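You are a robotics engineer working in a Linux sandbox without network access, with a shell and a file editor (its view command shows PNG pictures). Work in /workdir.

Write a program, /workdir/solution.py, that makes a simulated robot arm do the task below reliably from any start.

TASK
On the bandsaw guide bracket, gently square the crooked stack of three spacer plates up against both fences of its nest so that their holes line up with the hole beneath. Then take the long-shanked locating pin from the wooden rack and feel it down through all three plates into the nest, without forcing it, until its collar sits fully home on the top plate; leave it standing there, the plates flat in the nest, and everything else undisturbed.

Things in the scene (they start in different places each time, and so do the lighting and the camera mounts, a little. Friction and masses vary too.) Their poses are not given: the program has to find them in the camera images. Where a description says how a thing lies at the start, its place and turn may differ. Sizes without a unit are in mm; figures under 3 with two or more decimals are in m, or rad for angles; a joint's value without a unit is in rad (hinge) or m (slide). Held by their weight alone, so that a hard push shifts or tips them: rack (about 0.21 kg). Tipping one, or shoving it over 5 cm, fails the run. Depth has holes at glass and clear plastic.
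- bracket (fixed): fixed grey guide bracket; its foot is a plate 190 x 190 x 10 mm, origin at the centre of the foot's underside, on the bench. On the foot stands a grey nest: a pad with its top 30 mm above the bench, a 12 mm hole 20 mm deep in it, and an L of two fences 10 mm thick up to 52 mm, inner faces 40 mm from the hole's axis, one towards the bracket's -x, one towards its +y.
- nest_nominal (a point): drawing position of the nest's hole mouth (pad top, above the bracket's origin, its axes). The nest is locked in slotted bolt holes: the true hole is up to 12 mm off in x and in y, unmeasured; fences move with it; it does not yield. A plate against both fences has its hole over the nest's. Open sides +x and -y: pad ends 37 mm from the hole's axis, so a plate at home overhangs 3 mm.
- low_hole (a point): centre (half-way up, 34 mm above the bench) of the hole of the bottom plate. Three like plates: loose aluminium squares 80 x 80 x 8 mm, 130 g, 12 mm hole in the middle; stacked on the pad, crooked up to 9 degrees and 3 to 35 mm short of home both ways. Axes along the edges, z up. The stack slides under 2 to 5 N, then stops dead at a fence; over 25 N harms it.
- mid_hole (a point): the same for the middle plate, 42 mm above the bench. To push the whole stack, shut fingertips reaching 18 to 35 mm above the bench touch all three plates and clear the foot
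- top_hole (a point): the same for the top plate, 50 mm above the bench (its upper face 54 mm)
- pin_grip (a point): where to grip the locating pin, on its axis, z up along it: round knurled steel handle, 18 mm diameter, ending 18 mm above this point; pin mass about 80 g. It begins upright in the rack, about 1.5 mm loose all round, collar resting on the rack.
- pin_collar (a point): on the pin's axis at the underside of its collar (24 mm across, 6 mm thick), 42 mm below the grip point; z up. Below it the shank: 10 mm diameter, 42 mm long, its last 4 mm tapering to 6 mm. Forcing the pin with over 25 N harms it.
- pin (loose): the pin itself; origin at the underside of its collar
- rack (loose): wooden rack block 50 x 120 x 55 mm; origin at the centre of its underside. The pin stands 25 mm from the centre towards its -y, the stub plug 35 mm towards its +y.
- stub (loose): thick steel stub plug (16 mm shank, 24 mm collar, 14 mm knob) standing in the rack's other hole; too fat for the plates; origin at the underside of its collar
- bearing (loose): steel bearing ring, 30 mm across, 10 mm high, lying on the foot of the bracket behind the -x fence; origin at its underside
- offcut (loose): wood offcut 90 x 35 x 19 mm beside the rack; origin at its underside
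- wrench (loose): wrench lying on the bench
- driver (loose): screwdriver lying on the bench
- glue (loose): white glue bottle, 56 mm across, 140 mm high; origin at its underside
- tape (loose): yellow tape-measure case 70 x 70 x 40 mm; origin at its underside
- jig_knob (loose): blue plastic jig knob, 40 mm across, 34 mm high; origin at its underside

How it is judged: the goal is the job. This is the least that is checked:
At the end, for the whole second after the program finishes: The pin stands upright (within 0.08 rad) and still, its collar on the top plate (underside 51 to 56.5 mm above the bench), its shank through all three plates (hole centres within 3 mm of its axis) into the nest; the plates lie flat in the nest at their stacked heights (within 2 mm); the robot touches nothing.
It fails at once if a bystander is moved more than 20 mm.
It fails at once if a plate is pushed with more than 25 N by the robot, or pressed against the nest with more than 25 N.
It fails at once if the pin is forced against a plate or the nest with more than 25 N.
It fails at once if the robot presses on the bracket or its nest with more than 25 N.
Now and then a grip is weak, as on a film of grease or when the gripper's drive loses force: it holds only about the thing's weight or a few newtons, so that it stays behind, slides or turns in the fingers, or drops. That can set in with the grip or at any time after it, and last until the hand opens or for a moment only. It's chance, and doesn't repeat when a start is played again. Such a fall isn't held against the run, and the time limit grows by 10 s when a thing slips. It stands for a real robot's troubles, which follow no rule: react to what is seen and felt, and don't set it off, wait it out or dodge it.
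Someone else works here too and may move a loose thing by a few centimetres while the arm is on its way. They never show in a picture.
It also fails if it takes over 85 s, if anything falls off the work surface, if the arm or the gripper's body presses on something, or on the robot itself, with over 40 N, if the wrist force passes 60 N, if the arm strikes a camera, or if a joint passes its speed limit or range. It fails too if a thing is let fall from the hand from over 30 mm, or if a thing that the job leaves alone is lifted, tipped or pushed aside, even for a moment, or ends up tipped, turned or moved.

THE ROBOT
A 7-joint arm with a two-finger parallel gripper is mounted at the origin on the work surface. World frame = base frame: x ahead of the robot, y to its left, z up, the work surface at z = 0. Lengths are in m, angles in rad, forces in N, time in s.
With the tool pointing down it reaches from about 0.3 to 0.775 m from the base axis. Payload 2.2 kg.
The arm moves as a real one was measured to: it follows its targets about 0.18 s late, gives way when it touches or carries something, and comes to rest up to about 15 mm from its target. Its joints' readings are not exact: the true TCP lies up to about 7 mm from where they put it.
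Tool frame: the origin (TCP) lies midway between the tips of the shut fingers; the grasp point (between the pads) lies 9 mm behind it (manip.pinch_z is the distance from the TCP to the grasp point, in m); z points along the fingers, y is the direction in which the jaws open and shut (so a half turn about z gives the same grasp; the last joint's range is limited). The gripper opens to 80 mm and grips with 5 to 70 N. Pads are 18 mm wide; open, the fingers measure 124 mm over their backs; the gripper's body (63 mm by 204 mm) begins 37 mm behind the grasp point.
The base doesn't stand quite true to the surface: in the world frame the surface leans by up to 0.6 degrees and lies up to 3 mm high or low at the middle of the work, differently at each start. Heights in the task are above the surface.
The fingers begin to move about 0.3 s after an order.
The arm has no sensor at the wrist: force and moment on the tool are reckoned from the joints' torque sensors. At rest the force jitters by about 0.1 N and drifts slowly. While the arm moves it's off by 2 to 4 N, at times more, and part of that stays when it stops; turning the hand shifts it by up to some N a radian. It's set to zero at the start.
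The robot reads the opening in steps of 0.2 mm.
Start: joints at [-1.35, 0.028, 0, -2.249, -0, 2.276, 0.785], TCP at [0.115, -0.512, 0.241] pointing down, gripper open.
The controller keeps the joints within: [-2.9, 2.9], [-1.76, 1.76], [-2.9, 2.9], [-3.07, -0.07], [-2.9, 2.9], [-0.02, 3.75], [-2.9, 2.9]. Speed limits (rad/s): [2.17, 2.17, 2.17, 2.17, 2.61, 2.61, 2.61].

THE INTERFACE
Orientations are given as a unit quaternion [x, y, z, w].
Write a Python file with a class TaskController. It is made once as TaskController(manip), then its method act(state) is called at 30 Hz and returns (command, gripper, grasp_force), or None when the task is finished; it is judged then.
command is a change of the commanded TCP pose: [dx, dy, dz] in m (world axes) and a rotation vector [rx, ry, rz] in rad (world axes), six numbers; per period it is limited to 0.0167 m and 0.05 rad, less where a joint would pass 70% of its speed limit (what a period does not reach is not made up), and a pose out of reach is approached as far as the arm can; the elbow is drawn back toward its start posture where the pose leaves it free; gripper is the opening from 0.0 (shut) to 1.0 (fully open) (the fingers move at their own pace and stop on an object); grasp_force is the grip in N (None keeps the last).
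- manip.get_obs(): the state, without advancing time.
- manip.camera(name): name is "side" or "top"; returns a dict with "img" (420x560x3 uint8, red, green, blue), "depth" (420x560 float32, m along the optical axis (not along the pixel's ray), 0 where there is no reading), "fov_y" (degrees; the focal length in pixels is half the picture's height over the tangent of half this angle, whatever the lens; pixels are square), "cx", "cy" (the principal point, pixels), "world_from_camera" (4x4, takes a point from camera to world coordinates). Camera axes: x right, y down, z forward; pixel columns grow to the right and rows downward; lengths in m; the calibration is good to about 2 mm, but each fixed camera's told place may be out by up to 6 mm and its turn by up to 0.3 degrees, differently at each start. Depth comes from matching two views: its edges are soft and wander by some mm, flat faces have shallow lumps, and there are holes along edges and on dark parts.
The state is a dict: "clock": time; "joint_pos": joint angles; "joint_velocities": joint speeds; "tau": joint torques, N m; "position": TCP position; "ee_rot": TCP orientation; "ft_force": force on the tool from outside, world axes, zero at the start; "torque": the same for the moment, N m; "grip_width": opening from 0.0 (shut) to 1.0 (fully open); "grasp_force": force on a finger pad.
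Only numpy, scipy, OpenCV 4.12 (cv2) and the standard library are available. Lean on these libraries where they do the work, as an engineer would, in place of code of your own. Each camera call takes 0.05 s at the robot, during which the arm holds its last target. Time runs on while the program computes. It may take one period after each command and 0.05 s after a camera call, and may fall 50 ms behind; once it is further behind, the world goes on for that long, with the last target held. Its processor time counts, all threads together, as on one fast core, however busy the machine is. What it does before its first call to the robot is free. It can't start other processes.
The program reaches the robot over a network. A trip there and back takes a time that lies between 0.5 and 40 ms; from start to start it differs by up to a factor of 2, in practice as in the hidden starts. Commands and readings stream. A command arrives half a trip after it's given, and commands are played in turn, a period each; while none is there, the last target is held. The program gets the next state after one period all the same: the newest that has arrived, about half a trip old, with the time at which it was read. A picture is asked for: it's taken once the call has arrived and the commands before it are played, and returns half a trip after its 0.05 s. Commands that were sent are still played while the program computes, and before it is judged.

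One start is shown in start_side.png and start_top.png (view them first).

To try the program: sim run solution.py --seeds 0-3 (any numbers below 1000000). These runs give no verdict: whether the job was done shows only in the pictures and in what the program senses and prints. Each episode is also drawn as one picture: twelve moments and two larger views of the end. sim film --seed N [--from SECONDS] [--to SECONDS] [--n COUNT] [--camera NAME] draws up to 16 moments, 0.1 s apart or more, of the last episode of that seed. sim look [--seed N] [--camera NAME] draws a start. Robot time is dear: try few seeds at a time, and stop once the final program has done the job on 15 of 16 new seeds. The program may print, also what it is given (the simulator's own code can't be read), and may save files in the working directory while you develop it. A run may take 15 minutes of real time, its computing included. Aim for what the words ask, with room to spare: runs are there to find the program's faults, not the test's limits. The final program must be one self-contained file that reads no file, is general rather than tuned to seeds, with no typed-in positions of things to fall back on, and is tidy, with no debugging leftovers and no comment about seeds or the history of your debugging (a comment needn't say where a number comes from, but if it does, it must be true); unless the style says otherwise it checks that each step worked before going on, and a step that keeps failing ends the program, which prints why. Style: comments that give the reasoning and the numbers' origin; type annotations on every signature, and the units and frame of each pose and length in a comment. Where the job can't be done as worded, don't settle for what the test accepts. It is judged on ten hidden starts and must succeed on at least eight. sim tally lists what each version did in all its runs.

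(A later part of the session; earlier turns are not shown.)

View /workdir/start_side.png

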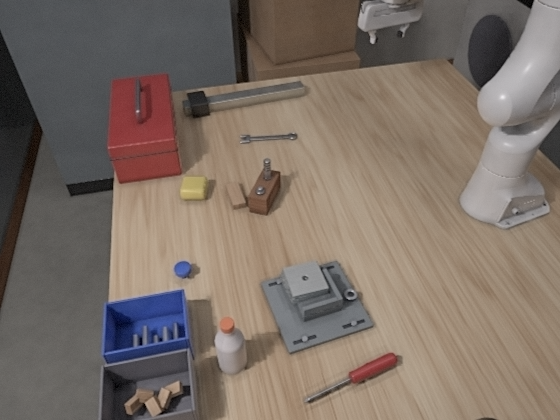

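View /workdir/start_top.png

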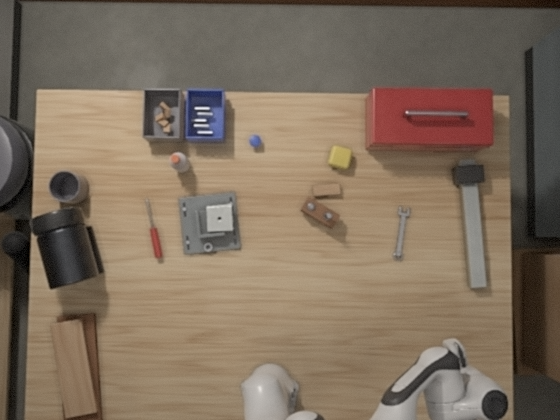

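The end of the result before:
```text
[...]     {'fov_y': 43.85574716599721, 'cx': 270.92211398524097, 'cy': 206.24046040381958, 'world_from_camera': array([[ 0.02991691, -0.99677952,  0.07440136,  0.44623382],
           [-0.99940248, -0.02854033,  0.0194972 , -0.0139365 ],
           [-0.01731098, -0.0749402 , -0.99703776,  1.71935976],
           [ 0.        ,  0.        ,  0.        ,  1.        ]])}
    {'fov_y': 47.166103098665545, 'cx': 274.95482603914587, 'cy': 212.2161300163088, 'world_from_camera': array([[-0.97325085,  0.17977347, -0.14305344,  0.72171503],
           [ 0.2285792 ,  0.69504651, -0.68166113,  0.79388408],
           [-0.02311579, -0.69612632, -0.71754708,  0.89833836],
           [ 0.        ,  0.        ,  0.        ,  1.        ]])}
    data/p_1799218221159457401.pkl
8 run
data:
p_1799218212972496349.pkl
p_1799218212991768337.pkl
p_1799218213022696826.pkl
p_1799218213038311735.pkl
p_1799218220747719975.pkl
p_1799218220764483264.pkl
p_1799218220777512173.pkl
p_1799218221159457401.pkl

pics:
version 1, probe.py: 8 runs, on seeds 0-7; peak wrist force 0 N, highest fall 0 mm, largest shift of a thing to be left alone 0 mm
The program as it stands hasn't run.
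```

```bash
cd /workdir; cd data; mv p_1799218213022696826.pkl s0.pkl; mv p_1799218212972496349.pkl s1.pkl; mv p_1799218213038311735.pkl s2.pkl; mv p_1799218212991768337.pkl s3.pkl; mv p_1799218220747719975.pkl s4.pkl; mv p_1799218220764483264.pkl s5.pkl; mv p_1799218220777512173.pkl s6.pkl; mv p_1799218221159457401.pkl s7.pkl; cd ..
cat > viz.py <<'E'
import numpy as np, pickle, cv2
def load(i): return pickle.load(open(f'data/s{i}.pkl','rb'))
def cloud(c,depth=None):
    d=c['depth'] if depth is None else depth
    f=210/np.tan(np.radians(c['fov_y'])/2)
    v,u=np.mgrid[:420,:560]
    P=np.stack([(u-c['cx'])/f*d,(v-c['cy'])/f*d,d],-1)
    T=c['world_from_camera']; return P@T[:3,:3].T+T[:3,3]
def avg(cs):
    D=np.array([c['depth'] for c in cs]); n=(D>0).sum(0)
    return np.mean([c['img'] for c in cs],0), np.where(n>0,D.sum(0)/np.maximum(n,1),0)
if __name__=='__main__':
  for cam in('top','side'):
    ims=[load(i)[cam][0]['img'][...,::-1] for i in range(8)]
    cv2.imwrite(f'pics/all_{cam}.png',np.vstack([np.hstack(ims[0:3]),np.hstack(ims[3:6]),np.hstack(ims[6:8]+[ims[0]*0])]))
  d=load(0); rows=[]
  for cam,(x,y,w,h,s) in(('side',(160,140,240,220,3)),('top',(170,150,180,165,4))):
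    im,de=avg(d[cam]); o=[]
    for I,D in((im,de),(None,d[cam][0]['depth'])):
        z=cloud(d[cam][0],D)[...,2]
        zz=cv2.applyColorMap(np.clip((z+.01)/.13*255,0,255).astype('u1'),cv2.COLORMAP_TURBO); zz[D==0]=0
        if I is not None:o.append(cv2.resize(I.astype('u1')[y:y+h,x:x+w,::-1],None,fx=s,fy=s,interpolation=cv2.INTER_CUBIC))
        o.append(cv2.resize(zz[y:y+h,x:x+w],None,fx=s,fy=s,interpolation=0))
    rows.append(np.hstack(o))
    D=np.array([c['depth'] for c in d[cam]]); ok=(D>0).all(0); print(cam,np.median(D.std(0)[ok]), np.array([c['img'] for c in d[cam]]).std(0).mean())
  cv2.imwrite('pics/z.png',np.vstack(rows))
E
python3 viz.py
```

View /workdir/pics/all_top.png

View /workdir/pics/all_side.png

View /workdir/pics/z.png

```text
side 0.0031136738 1.4135936780568652
top 0.004655407 1.6385328636995862
```

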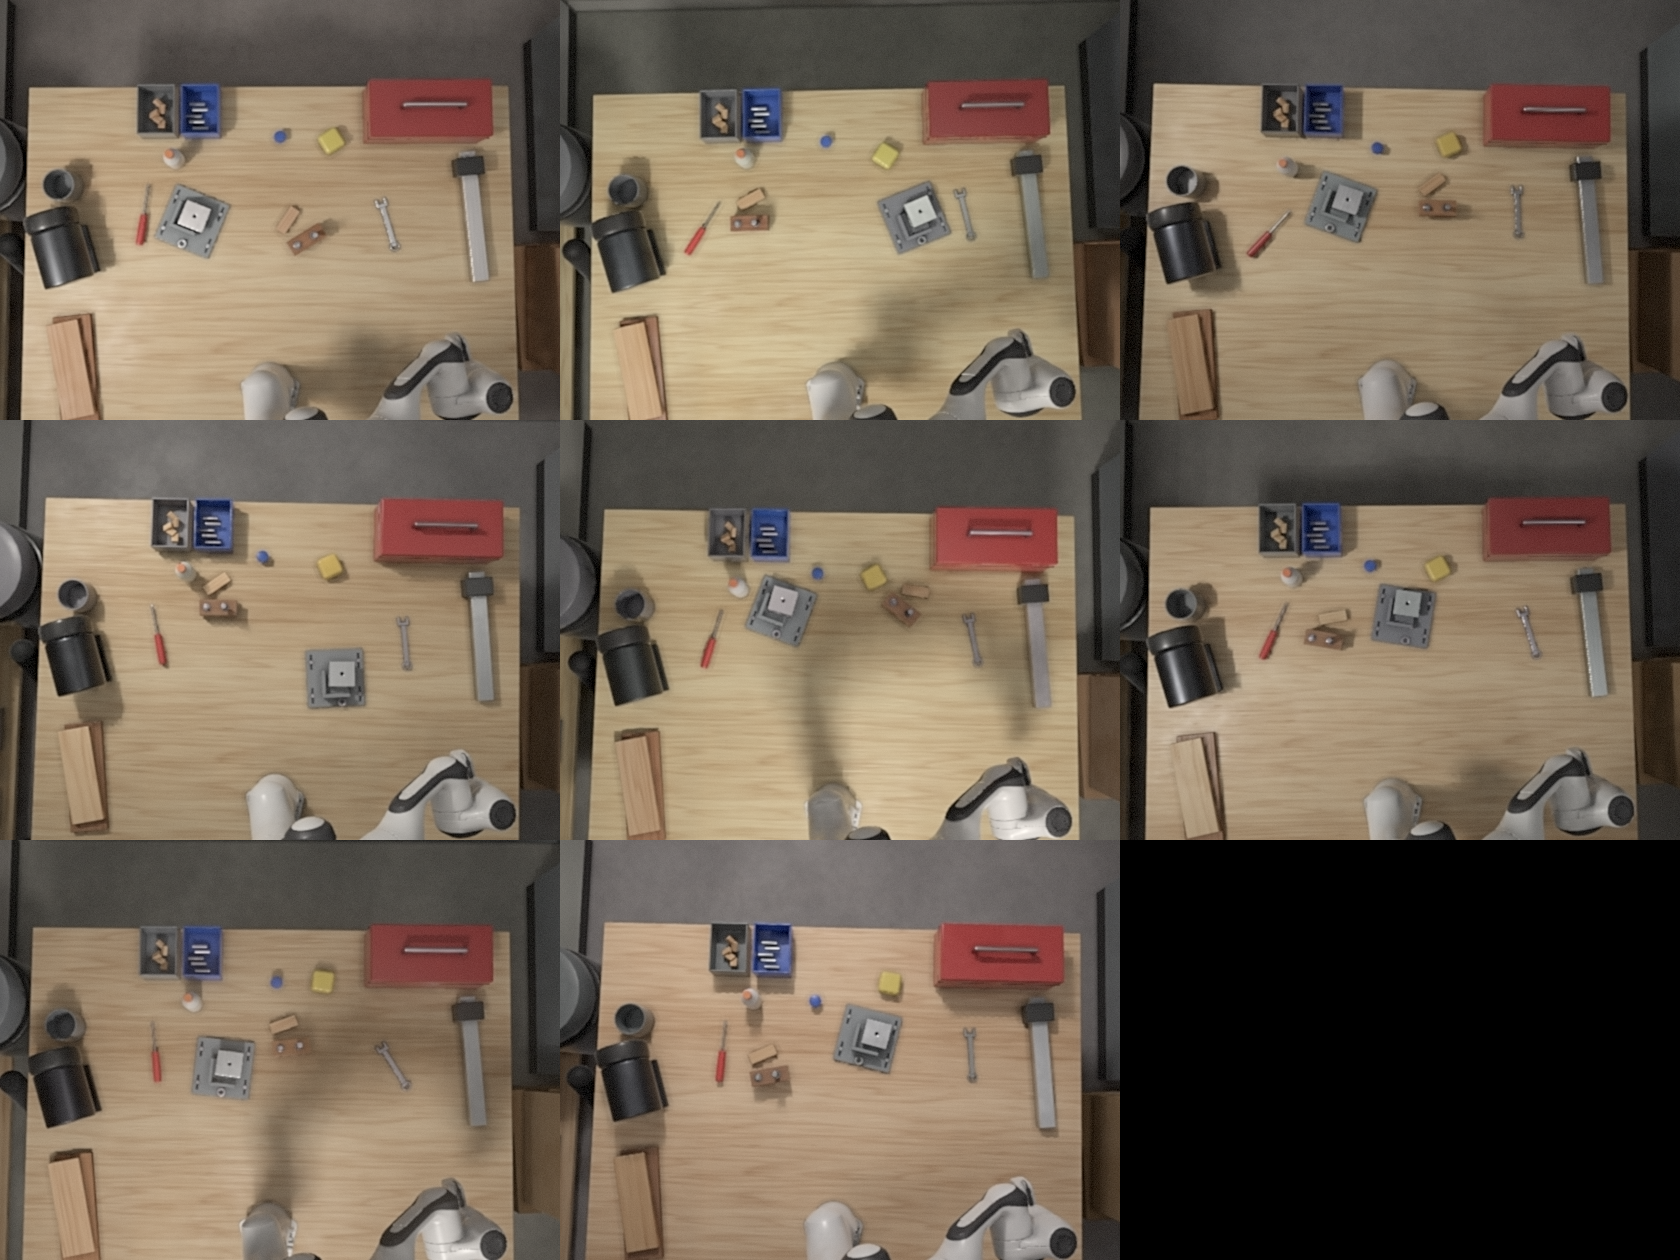

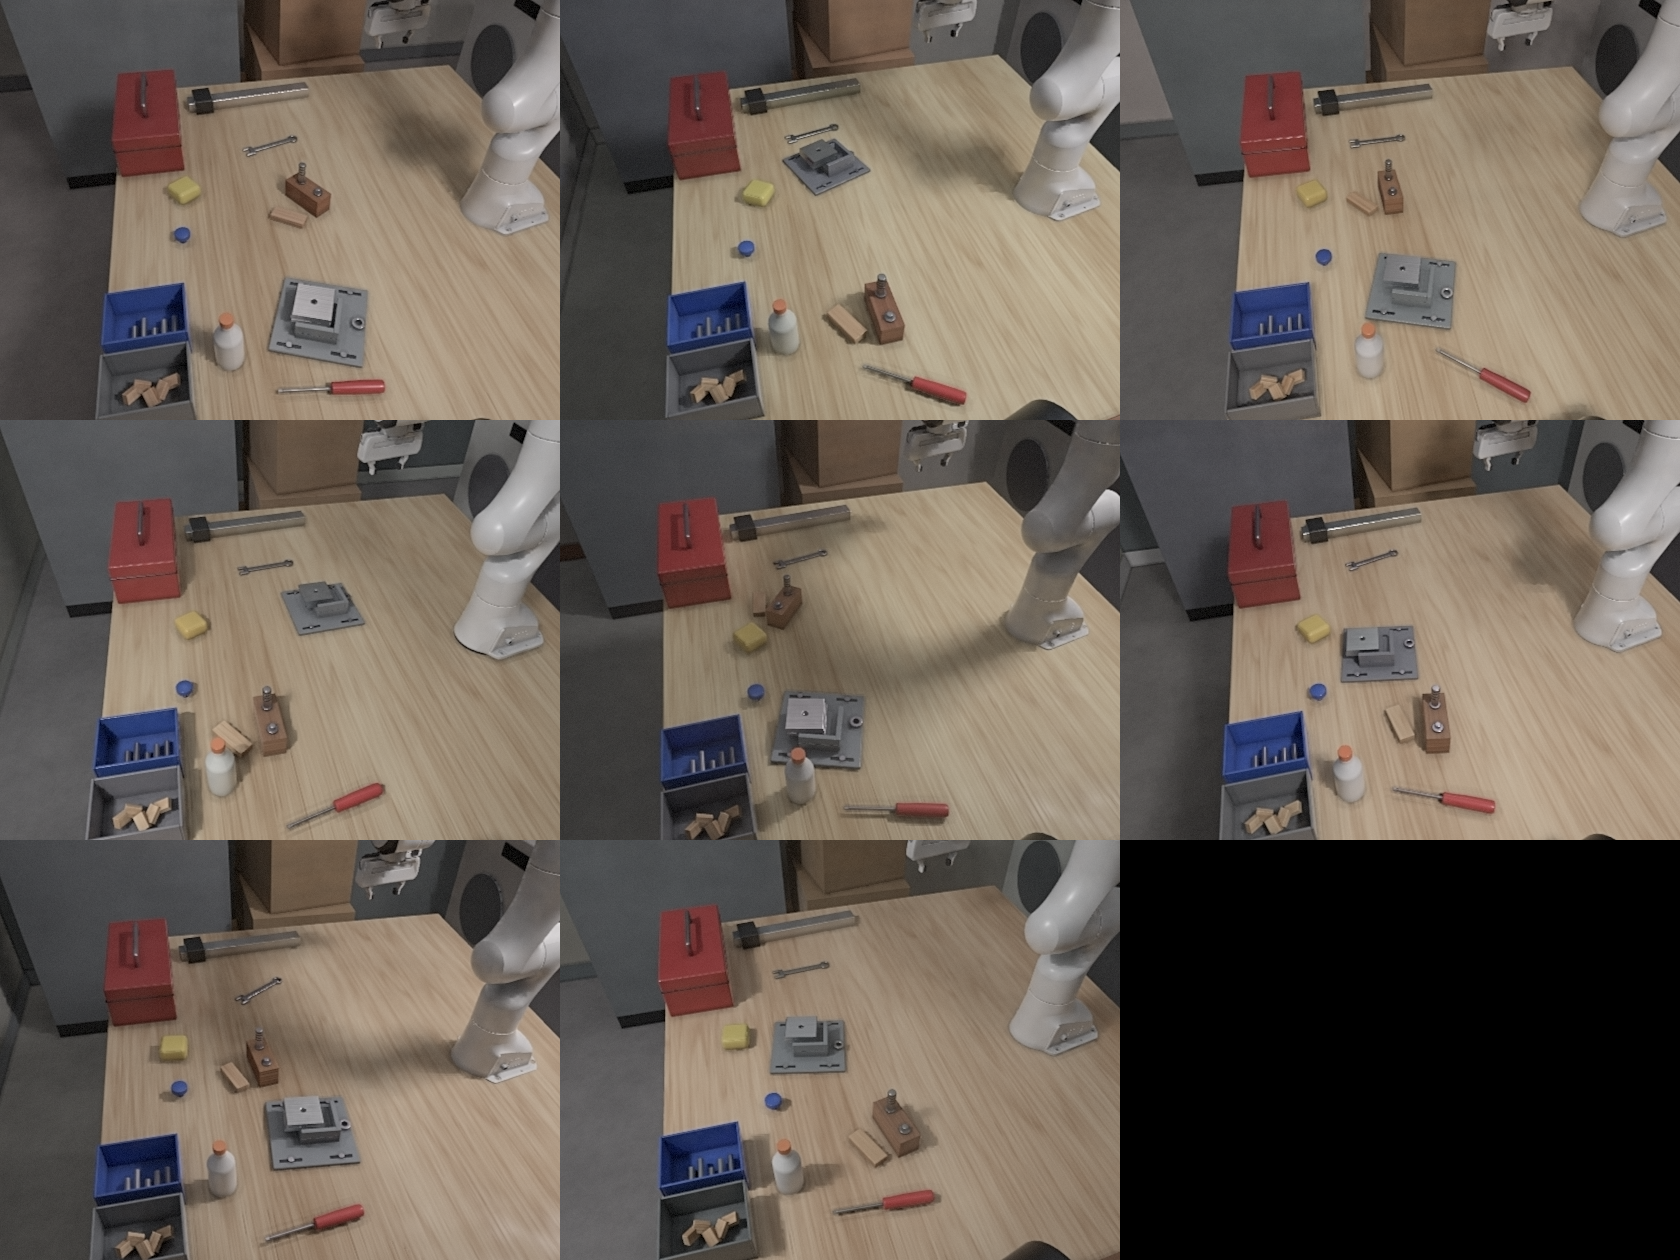

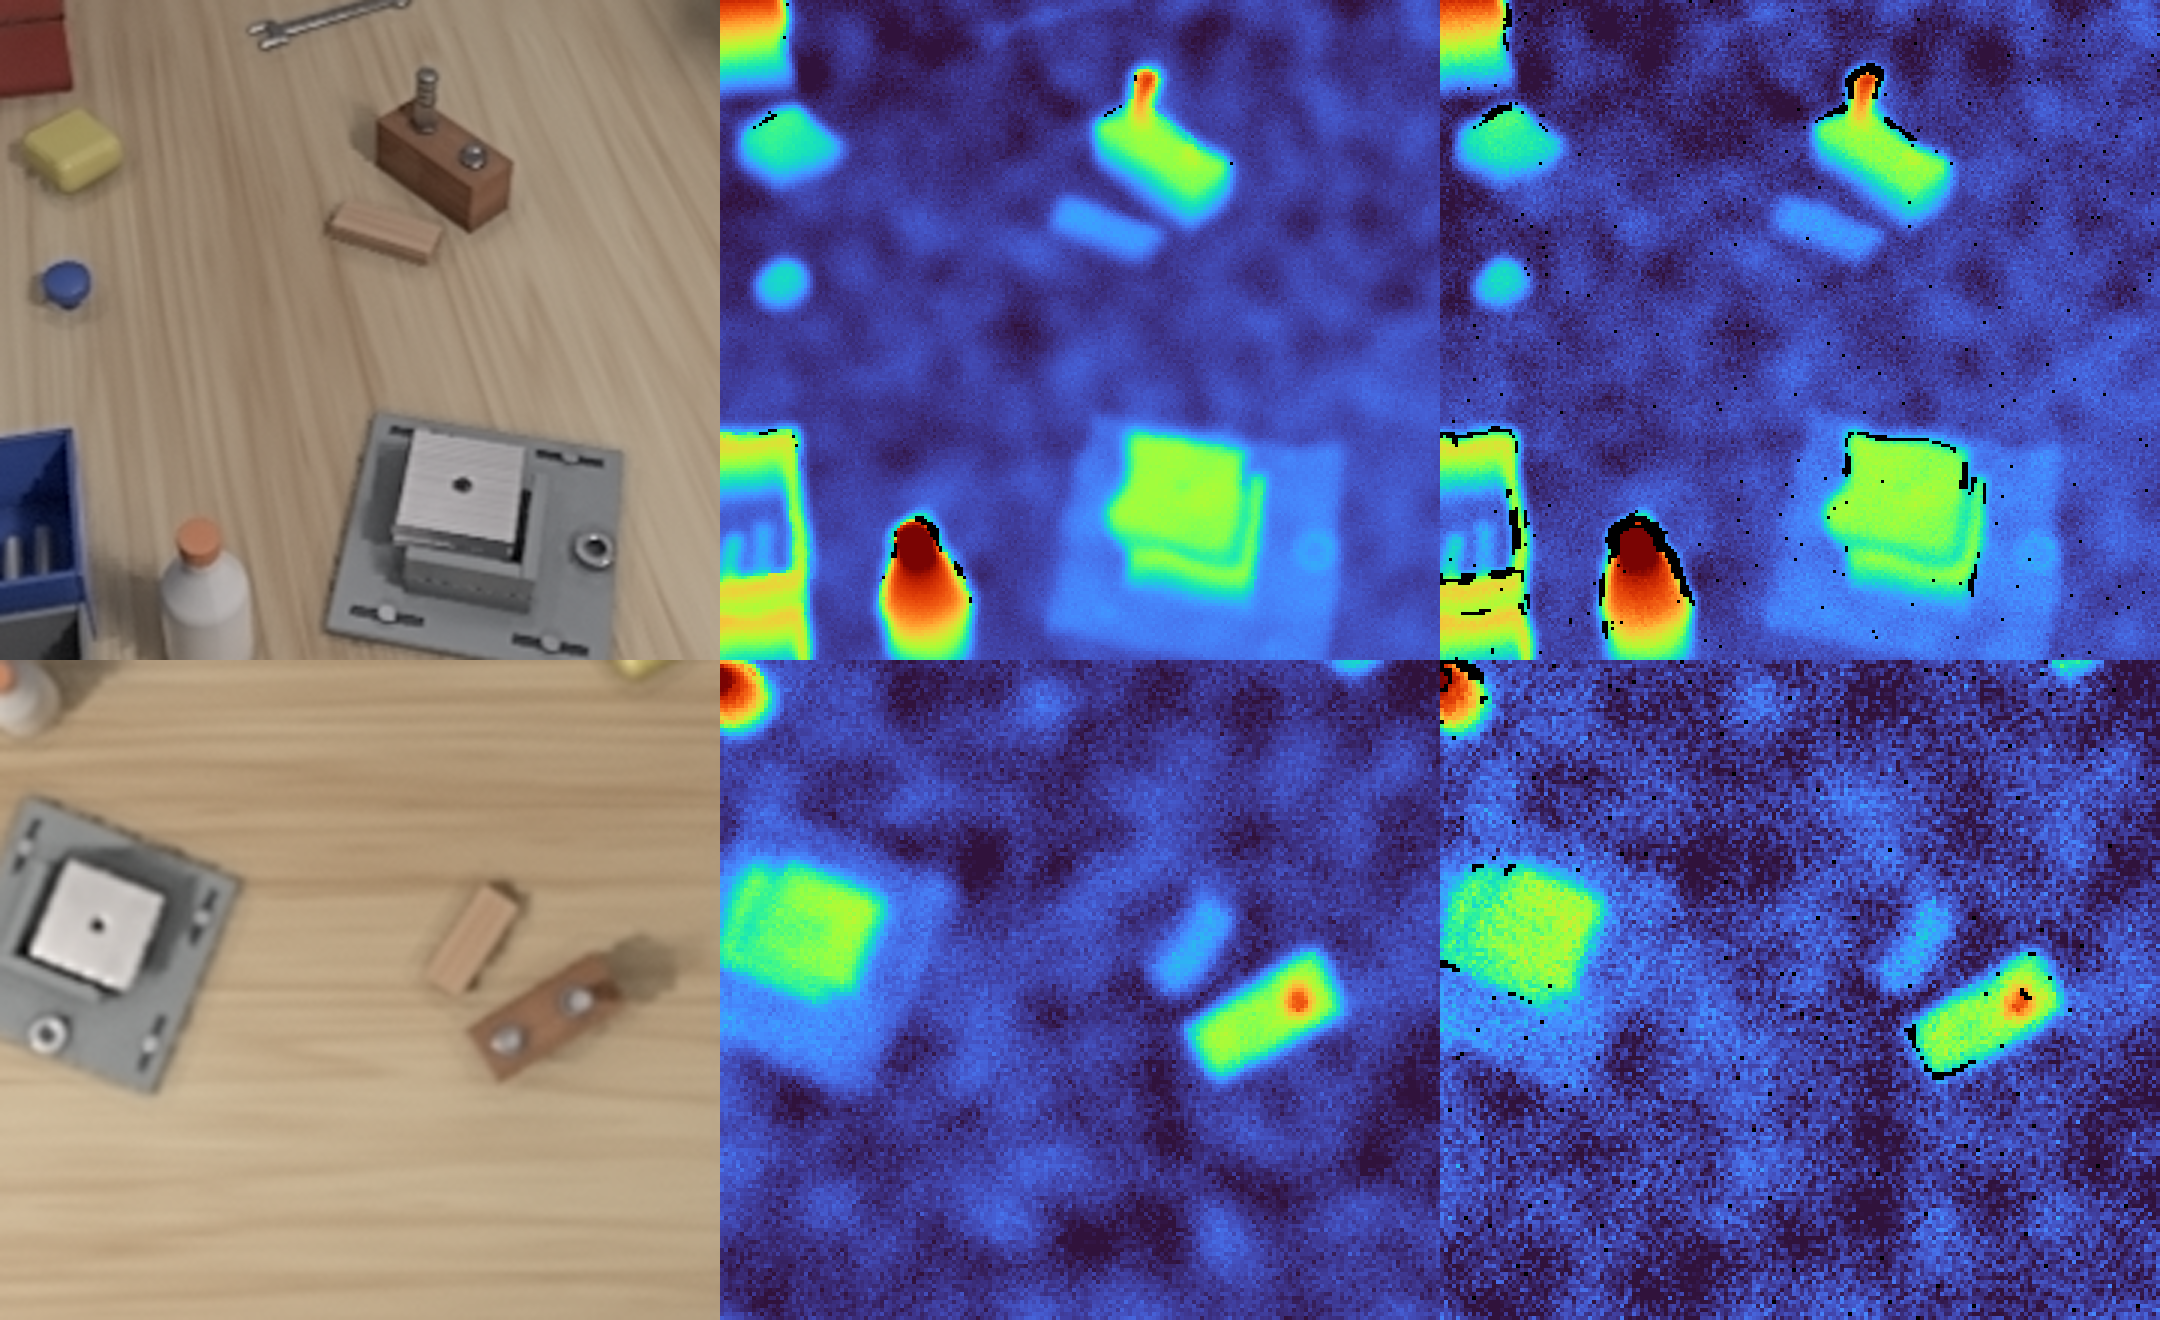

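```bash
cd /workdir; cat > v2.py <<'E'
from viz import *
B=[(193,220),(355,216),(220,206),(335,258),(220,190),(283,195),(223,227),(308,199)]
rows=[]
for i in range(8):
    d=load(i); im,de=avg(d['top']); P=cloud(d['top'][0],de); p=P[B[i][1],B[i][0]].copy(); p[2]=.03
    c=d['side'][0]; q=np.linalg.inv(c['world_from_camera'])@np.r_[p,1]; f=210/np.tan(np.radians(c['fov_y'])/2)
    u,v=int(q[0]/q[2]*f+c['cx']),int(q[1]/q[2]*f+c['cy']); ims,_=avg(d['side'])
    a=cv2.resize(im.astype('u1')[B[i][1]-45:B[i][1]+45,B[i][0]-45:B[i][0]+45,::-1],(480,480),interpolation=cv2.INTER_CUBIC)
    b=cv2.resize(ims.astype('u1')[v-55:v+55,u-55:u+55,::-1],(480,480),interpolation=cv2.INTER_CUBIC)
    rows.append(np.hstack([a,b])); print(p)
cv2.imwrite('pics/z.png',np.vstack([np.hstack(rows[k:k+2]) for k in range(0,8,2)]))
E
python3 v2.py
cat > dyn.py <<'E'
import numpy as np, pickle
from scipy.spatial.transform import Rotation as R
def down(y): return R.from_euler('z',y)*R.from_euler('x',np.pi)
class TaskController:
    def __init__(s,m): s.m=m; s.g=None; s.log=[]; s.pics=[]; s.grip=1.
    def act(s,st):
        s.st=st
        if s.g is None: s.p=st['position'].copy(); s.r=R.from_quat(st['ee_rot']); s.g=s.run()
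        try: p,r=next(s.g)
        except StopIteration:
            pickle.dump((s.log,s.pics),open('data/dyn.pkl','wb')); return None
        c=np.r_[p-s.p,(r*s.r.inv()).as_rotvec()]; s.p,s.r=p,r
        s.log.append(dict(st,cp=p,cr=r.as_quat(),g=s.grip))
        return c,s.grip,40.
    def go(s,p,r,T,smooth=True):
        p0,r0=s.p,s.r; w=(r*r0.inv()).as_rotvec(); n=int(T*30)
        for i in range(1,n+1):
            a=i/n
            if smooth:a=a*a*(3-2*a)
            yield p0+a*(np.array(p)-p0),R.from_rotvec(a*w)*r0
    def wait(s,T): yield from s.go(s.p,s.r,T)
    def pic(s): s.pics.append((s.st,[s.m.camera('side') for i in range(2)],[s.m.camera('top') for i in range(2)]))
    def run(s):
        yield from s.go([.42,-.25,.25],down(-.5),2)
        yield from s.go([.45,0,.17],down(0),1.5)
        yield from s.wait(1.5); s.pic(); s.grip=0
        yield from s.wait(1.5); s.pic()
        for ax in range(3):
            e=np.eye(3)[ax]
            for d,T in((-.04,3),(.04,1.5)):
                yield from s.go(s.p+d*e,s.r,T,False); yield from s.wait(.8)
        yield from s.go(s.p,down(np.pi/2),1.6); yield from s.wait(1); s.pic(); s.grip=.7
        yield from s.wait(1.2); s.pic()
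        yield from s.go([.4,.25,.12],down(np.pi/2),1.6); yield from s.wait(1); s.pic(); s.grip=0
        yield from s.wait(1.2); s.pic()
        yield from s.go(s.p,down(0),1.6); yield from s.wait(1); s.pic()
E
sim run dyn.py --seeds 5
```

View /workdir/pics/z.png

```text
[0.53291488 0.24583009 0.03      ]
[ 0.5335316 -0.259003   0.03     ]
[0.57639059 0.16144467 0.03      ]
[ 0.39169484 -0.18942839  0.03      ]
[0.62655352 0.18096492 0.03      ]
[ 0.59909639 -0.0407263   0.03      ]
[0.50848522 0.1435149  0.03      ]
[ 0.59833068 -0.10001637  0.03      ]
seed 5: ran (38.2 s)
  peaks (forces smoothed over 0.04 s; joint_speed as a share of its limit): {'wrist_N': 0.95, 'joint_speed': 0.55}
seed 5 drawn, picture: /workdir/pics/film_9_5.png
1 run
```

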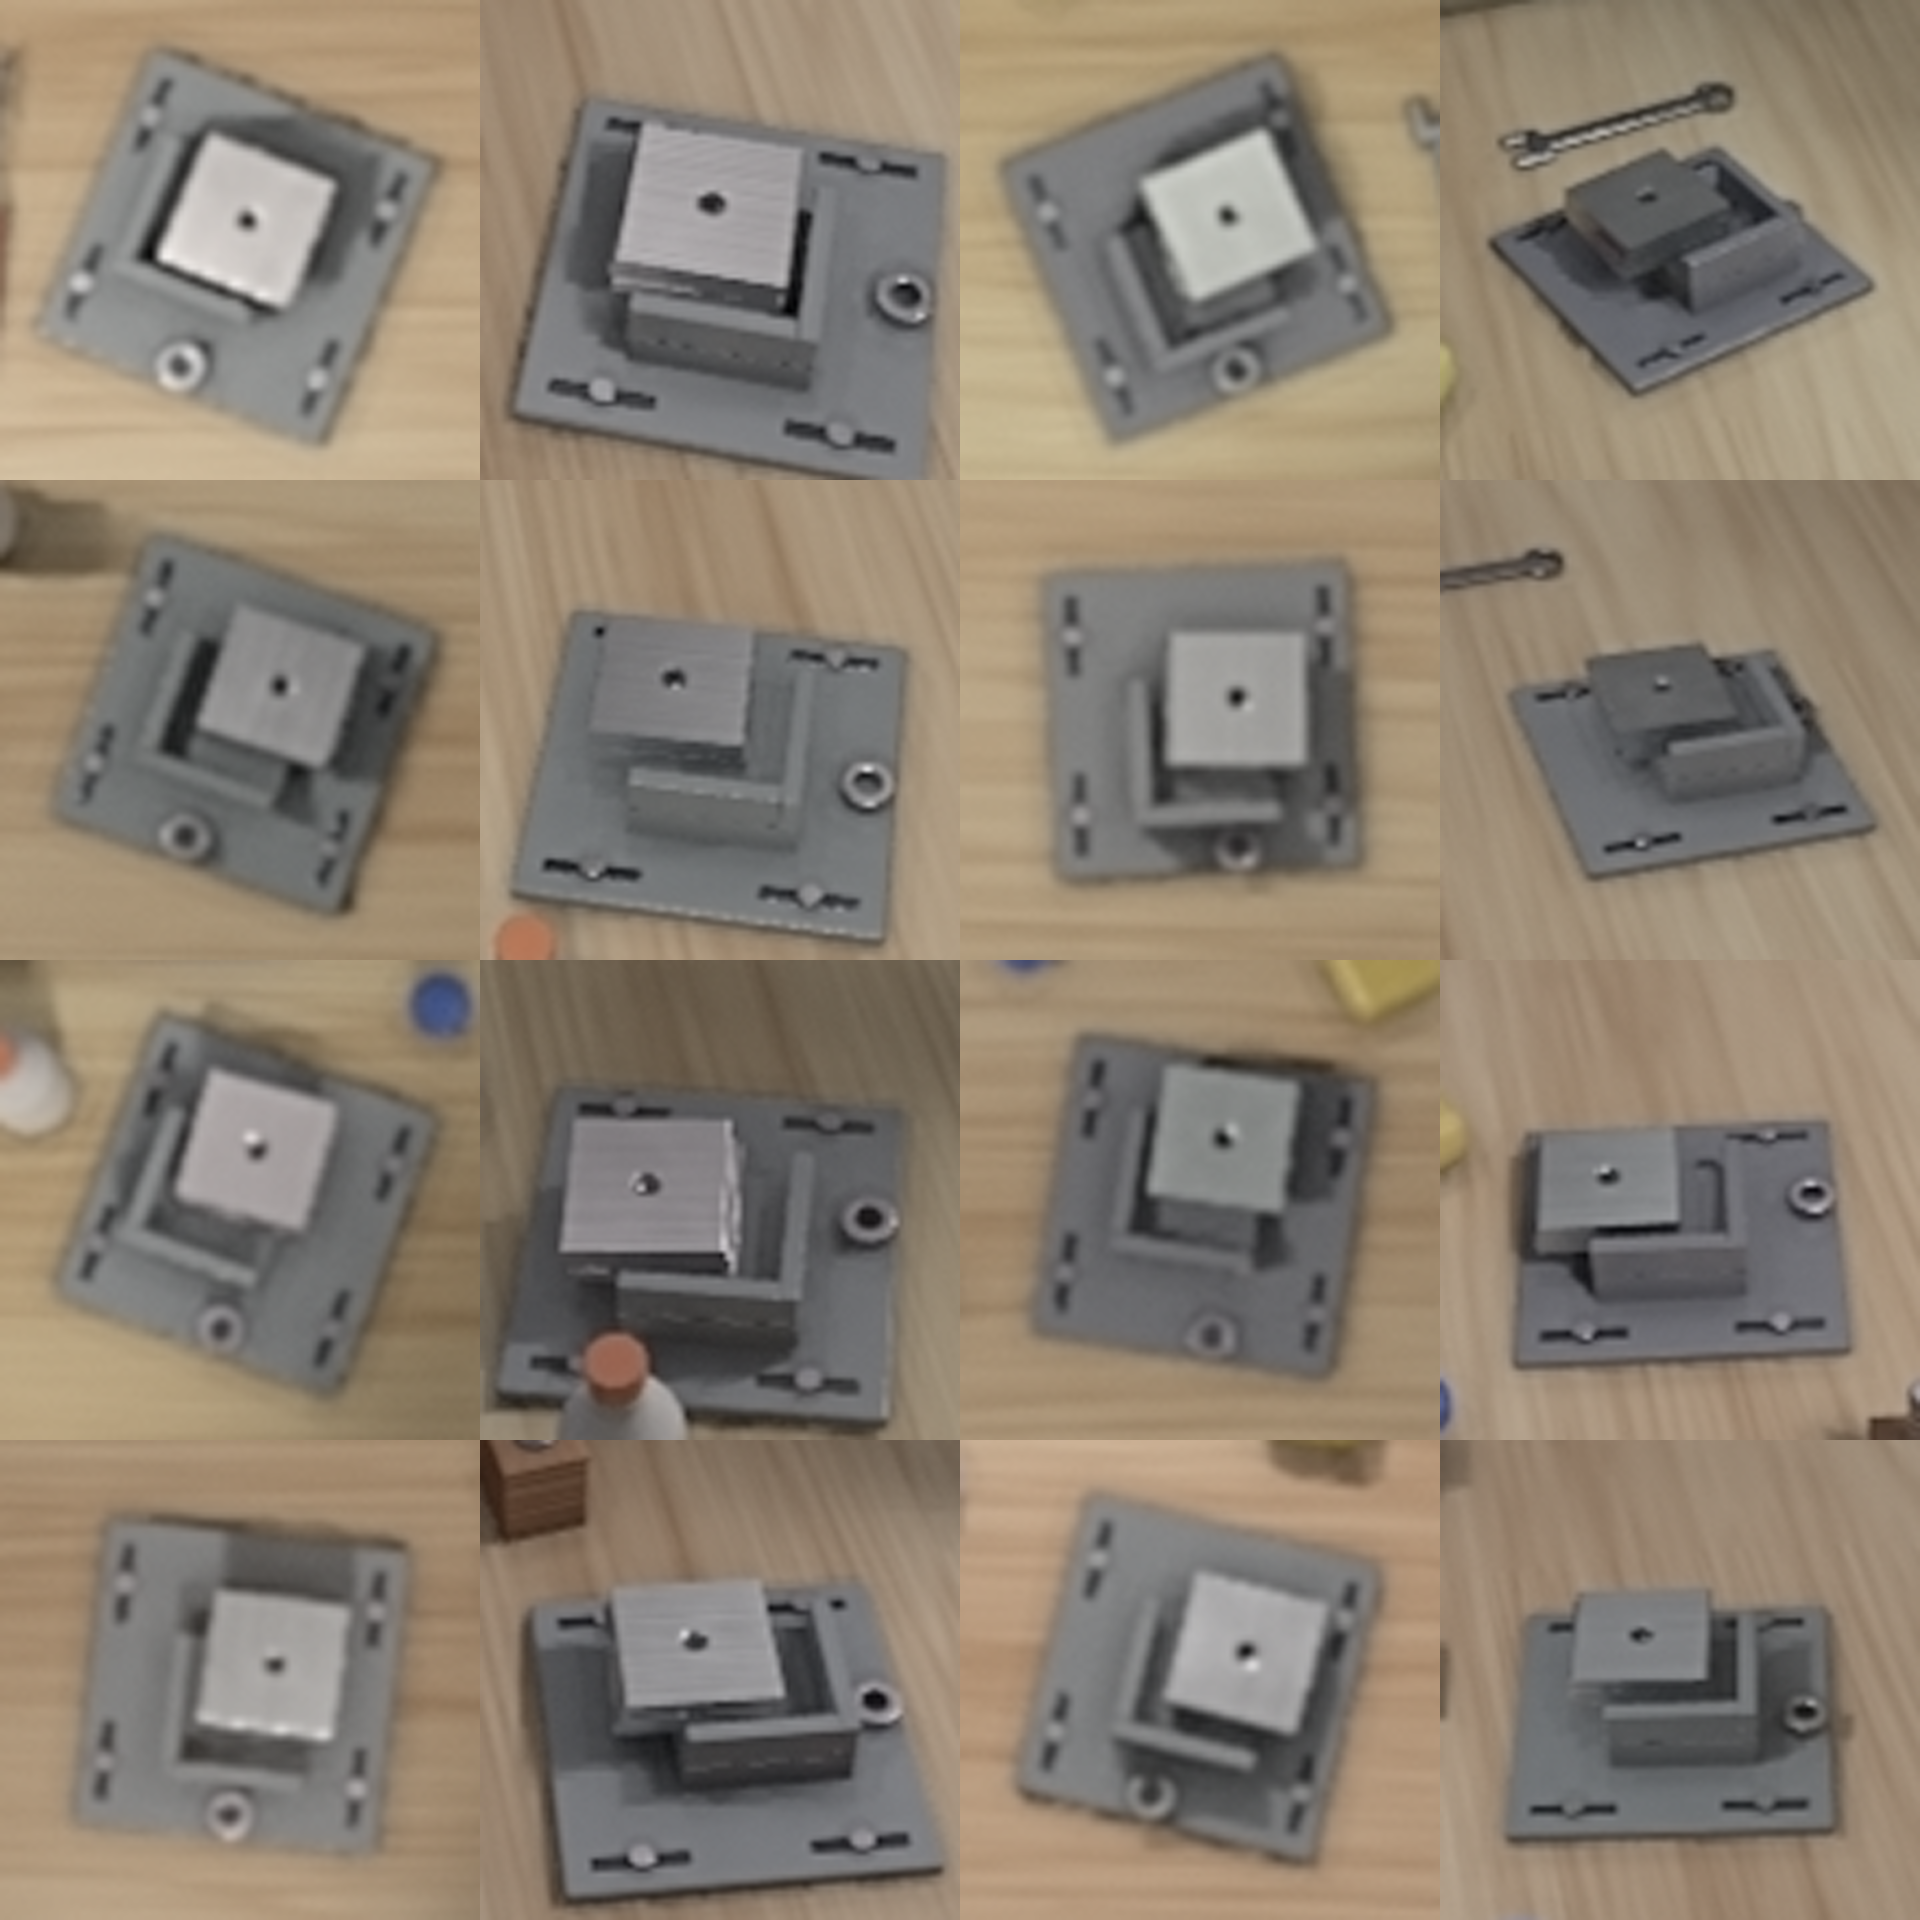

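```bash
cd /workdir; cat > plot.py <<'E'
import numpy as np, cv2
def plot(t,panels,fn,W=1800,H=260,marks=()):
    out=[]
    for name,Y in panels:
        Y=np.asarray(Y,float).reshape(len(t),-1); im=np.full((H,W,3),255,'u1'); lo,hi=np.nanmin(Y),np.nanmax(Y); hi+=1e-9
        X=lambda x:(60+(np.asarray(x)-t[0])/(t[-1]-t[0])*(W-70)); V=lambda y:H-20-(y-lo)/(hi-lo)*(H-35)
        st=10**np.floor(np.log10((hi-lo)/3)); st*= 1 if (hi-lo)/st<9 else (2 if (hi-lo)/st<18 else 5)
        for y in np.arange(np.ceil(lo/st)*st,hi,st):
            cv2.line(im,(60,int(V(y))),(W,int(V(y))),(220,)*3); cv2.putText(im,'%.4g'%round(y,6),(2,int(V(y))+4),0,.4,(0,0,0))
        for x in range(int(t[0])+1,int(t[-1])+1):
            cv2.line(im,(int(X(x)),0),(int(X(x)),H-15),(230,)*3); cv2.putText(im,str(x),(int(X(x))-6,H-3),0,.35,(0,0,0))
        for k in range(Y.shape[1]):
            cv2.polylines(im,[np.c_[X(t),V(Y[:,k])].astype('i4')],False,[(0,0,220),(0,150,0),(220,0,0),(0,160,220),(160,160,0),(160,0,160),(0,0,0)][k%7],1,cv2.LINE_AA)
        cv2.putText(im,name,(70,14),0,.5,(0,0,0)); out.append(im)
    cv2.imwrite(fn,np.vstack(out))
E
cat > a1.py <<'E'
import pickle; from plot import *
from scipy.spatial.transform import Rotation as R
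L,pics=pickle.load(open('data/dyn.pkl','rb')); g=lambda k:np.array([l[k] for l in L]); t=g('clock')
e=(g('position')-g('cp'))*1e3; er=np.degrees((R.from_quat(g('ee_rot'))*R.from_quat(g('cr')).inv()).as_rotvec())
plot(t,[('pos',np.clip((np.c_[g('position'),g('cp')]-[.45,0,.17]*2)*1e3,-55,20)),('err',np.clip(e,-20,20)),('rot err',np.clip(er,-4,4)),('F',g('ft_force')),('T',g('torque')),('w',g('grip_width')*80)],'pics/z.png')
ims=[p[1][0]['img'][...,::-1] for p in pics]
cv2.imwrite('pics/z2.png',np.vstack([np.hstack(ims[1:4]),np.hstack(ims[4:7]),np.hstack([pics[k][2][0]['img'][...,::-1] for k in(1,3,6)])]))
E
python3 a1.py
```

View /workdir/pics/z.png

View /workdir/pics/z2.png

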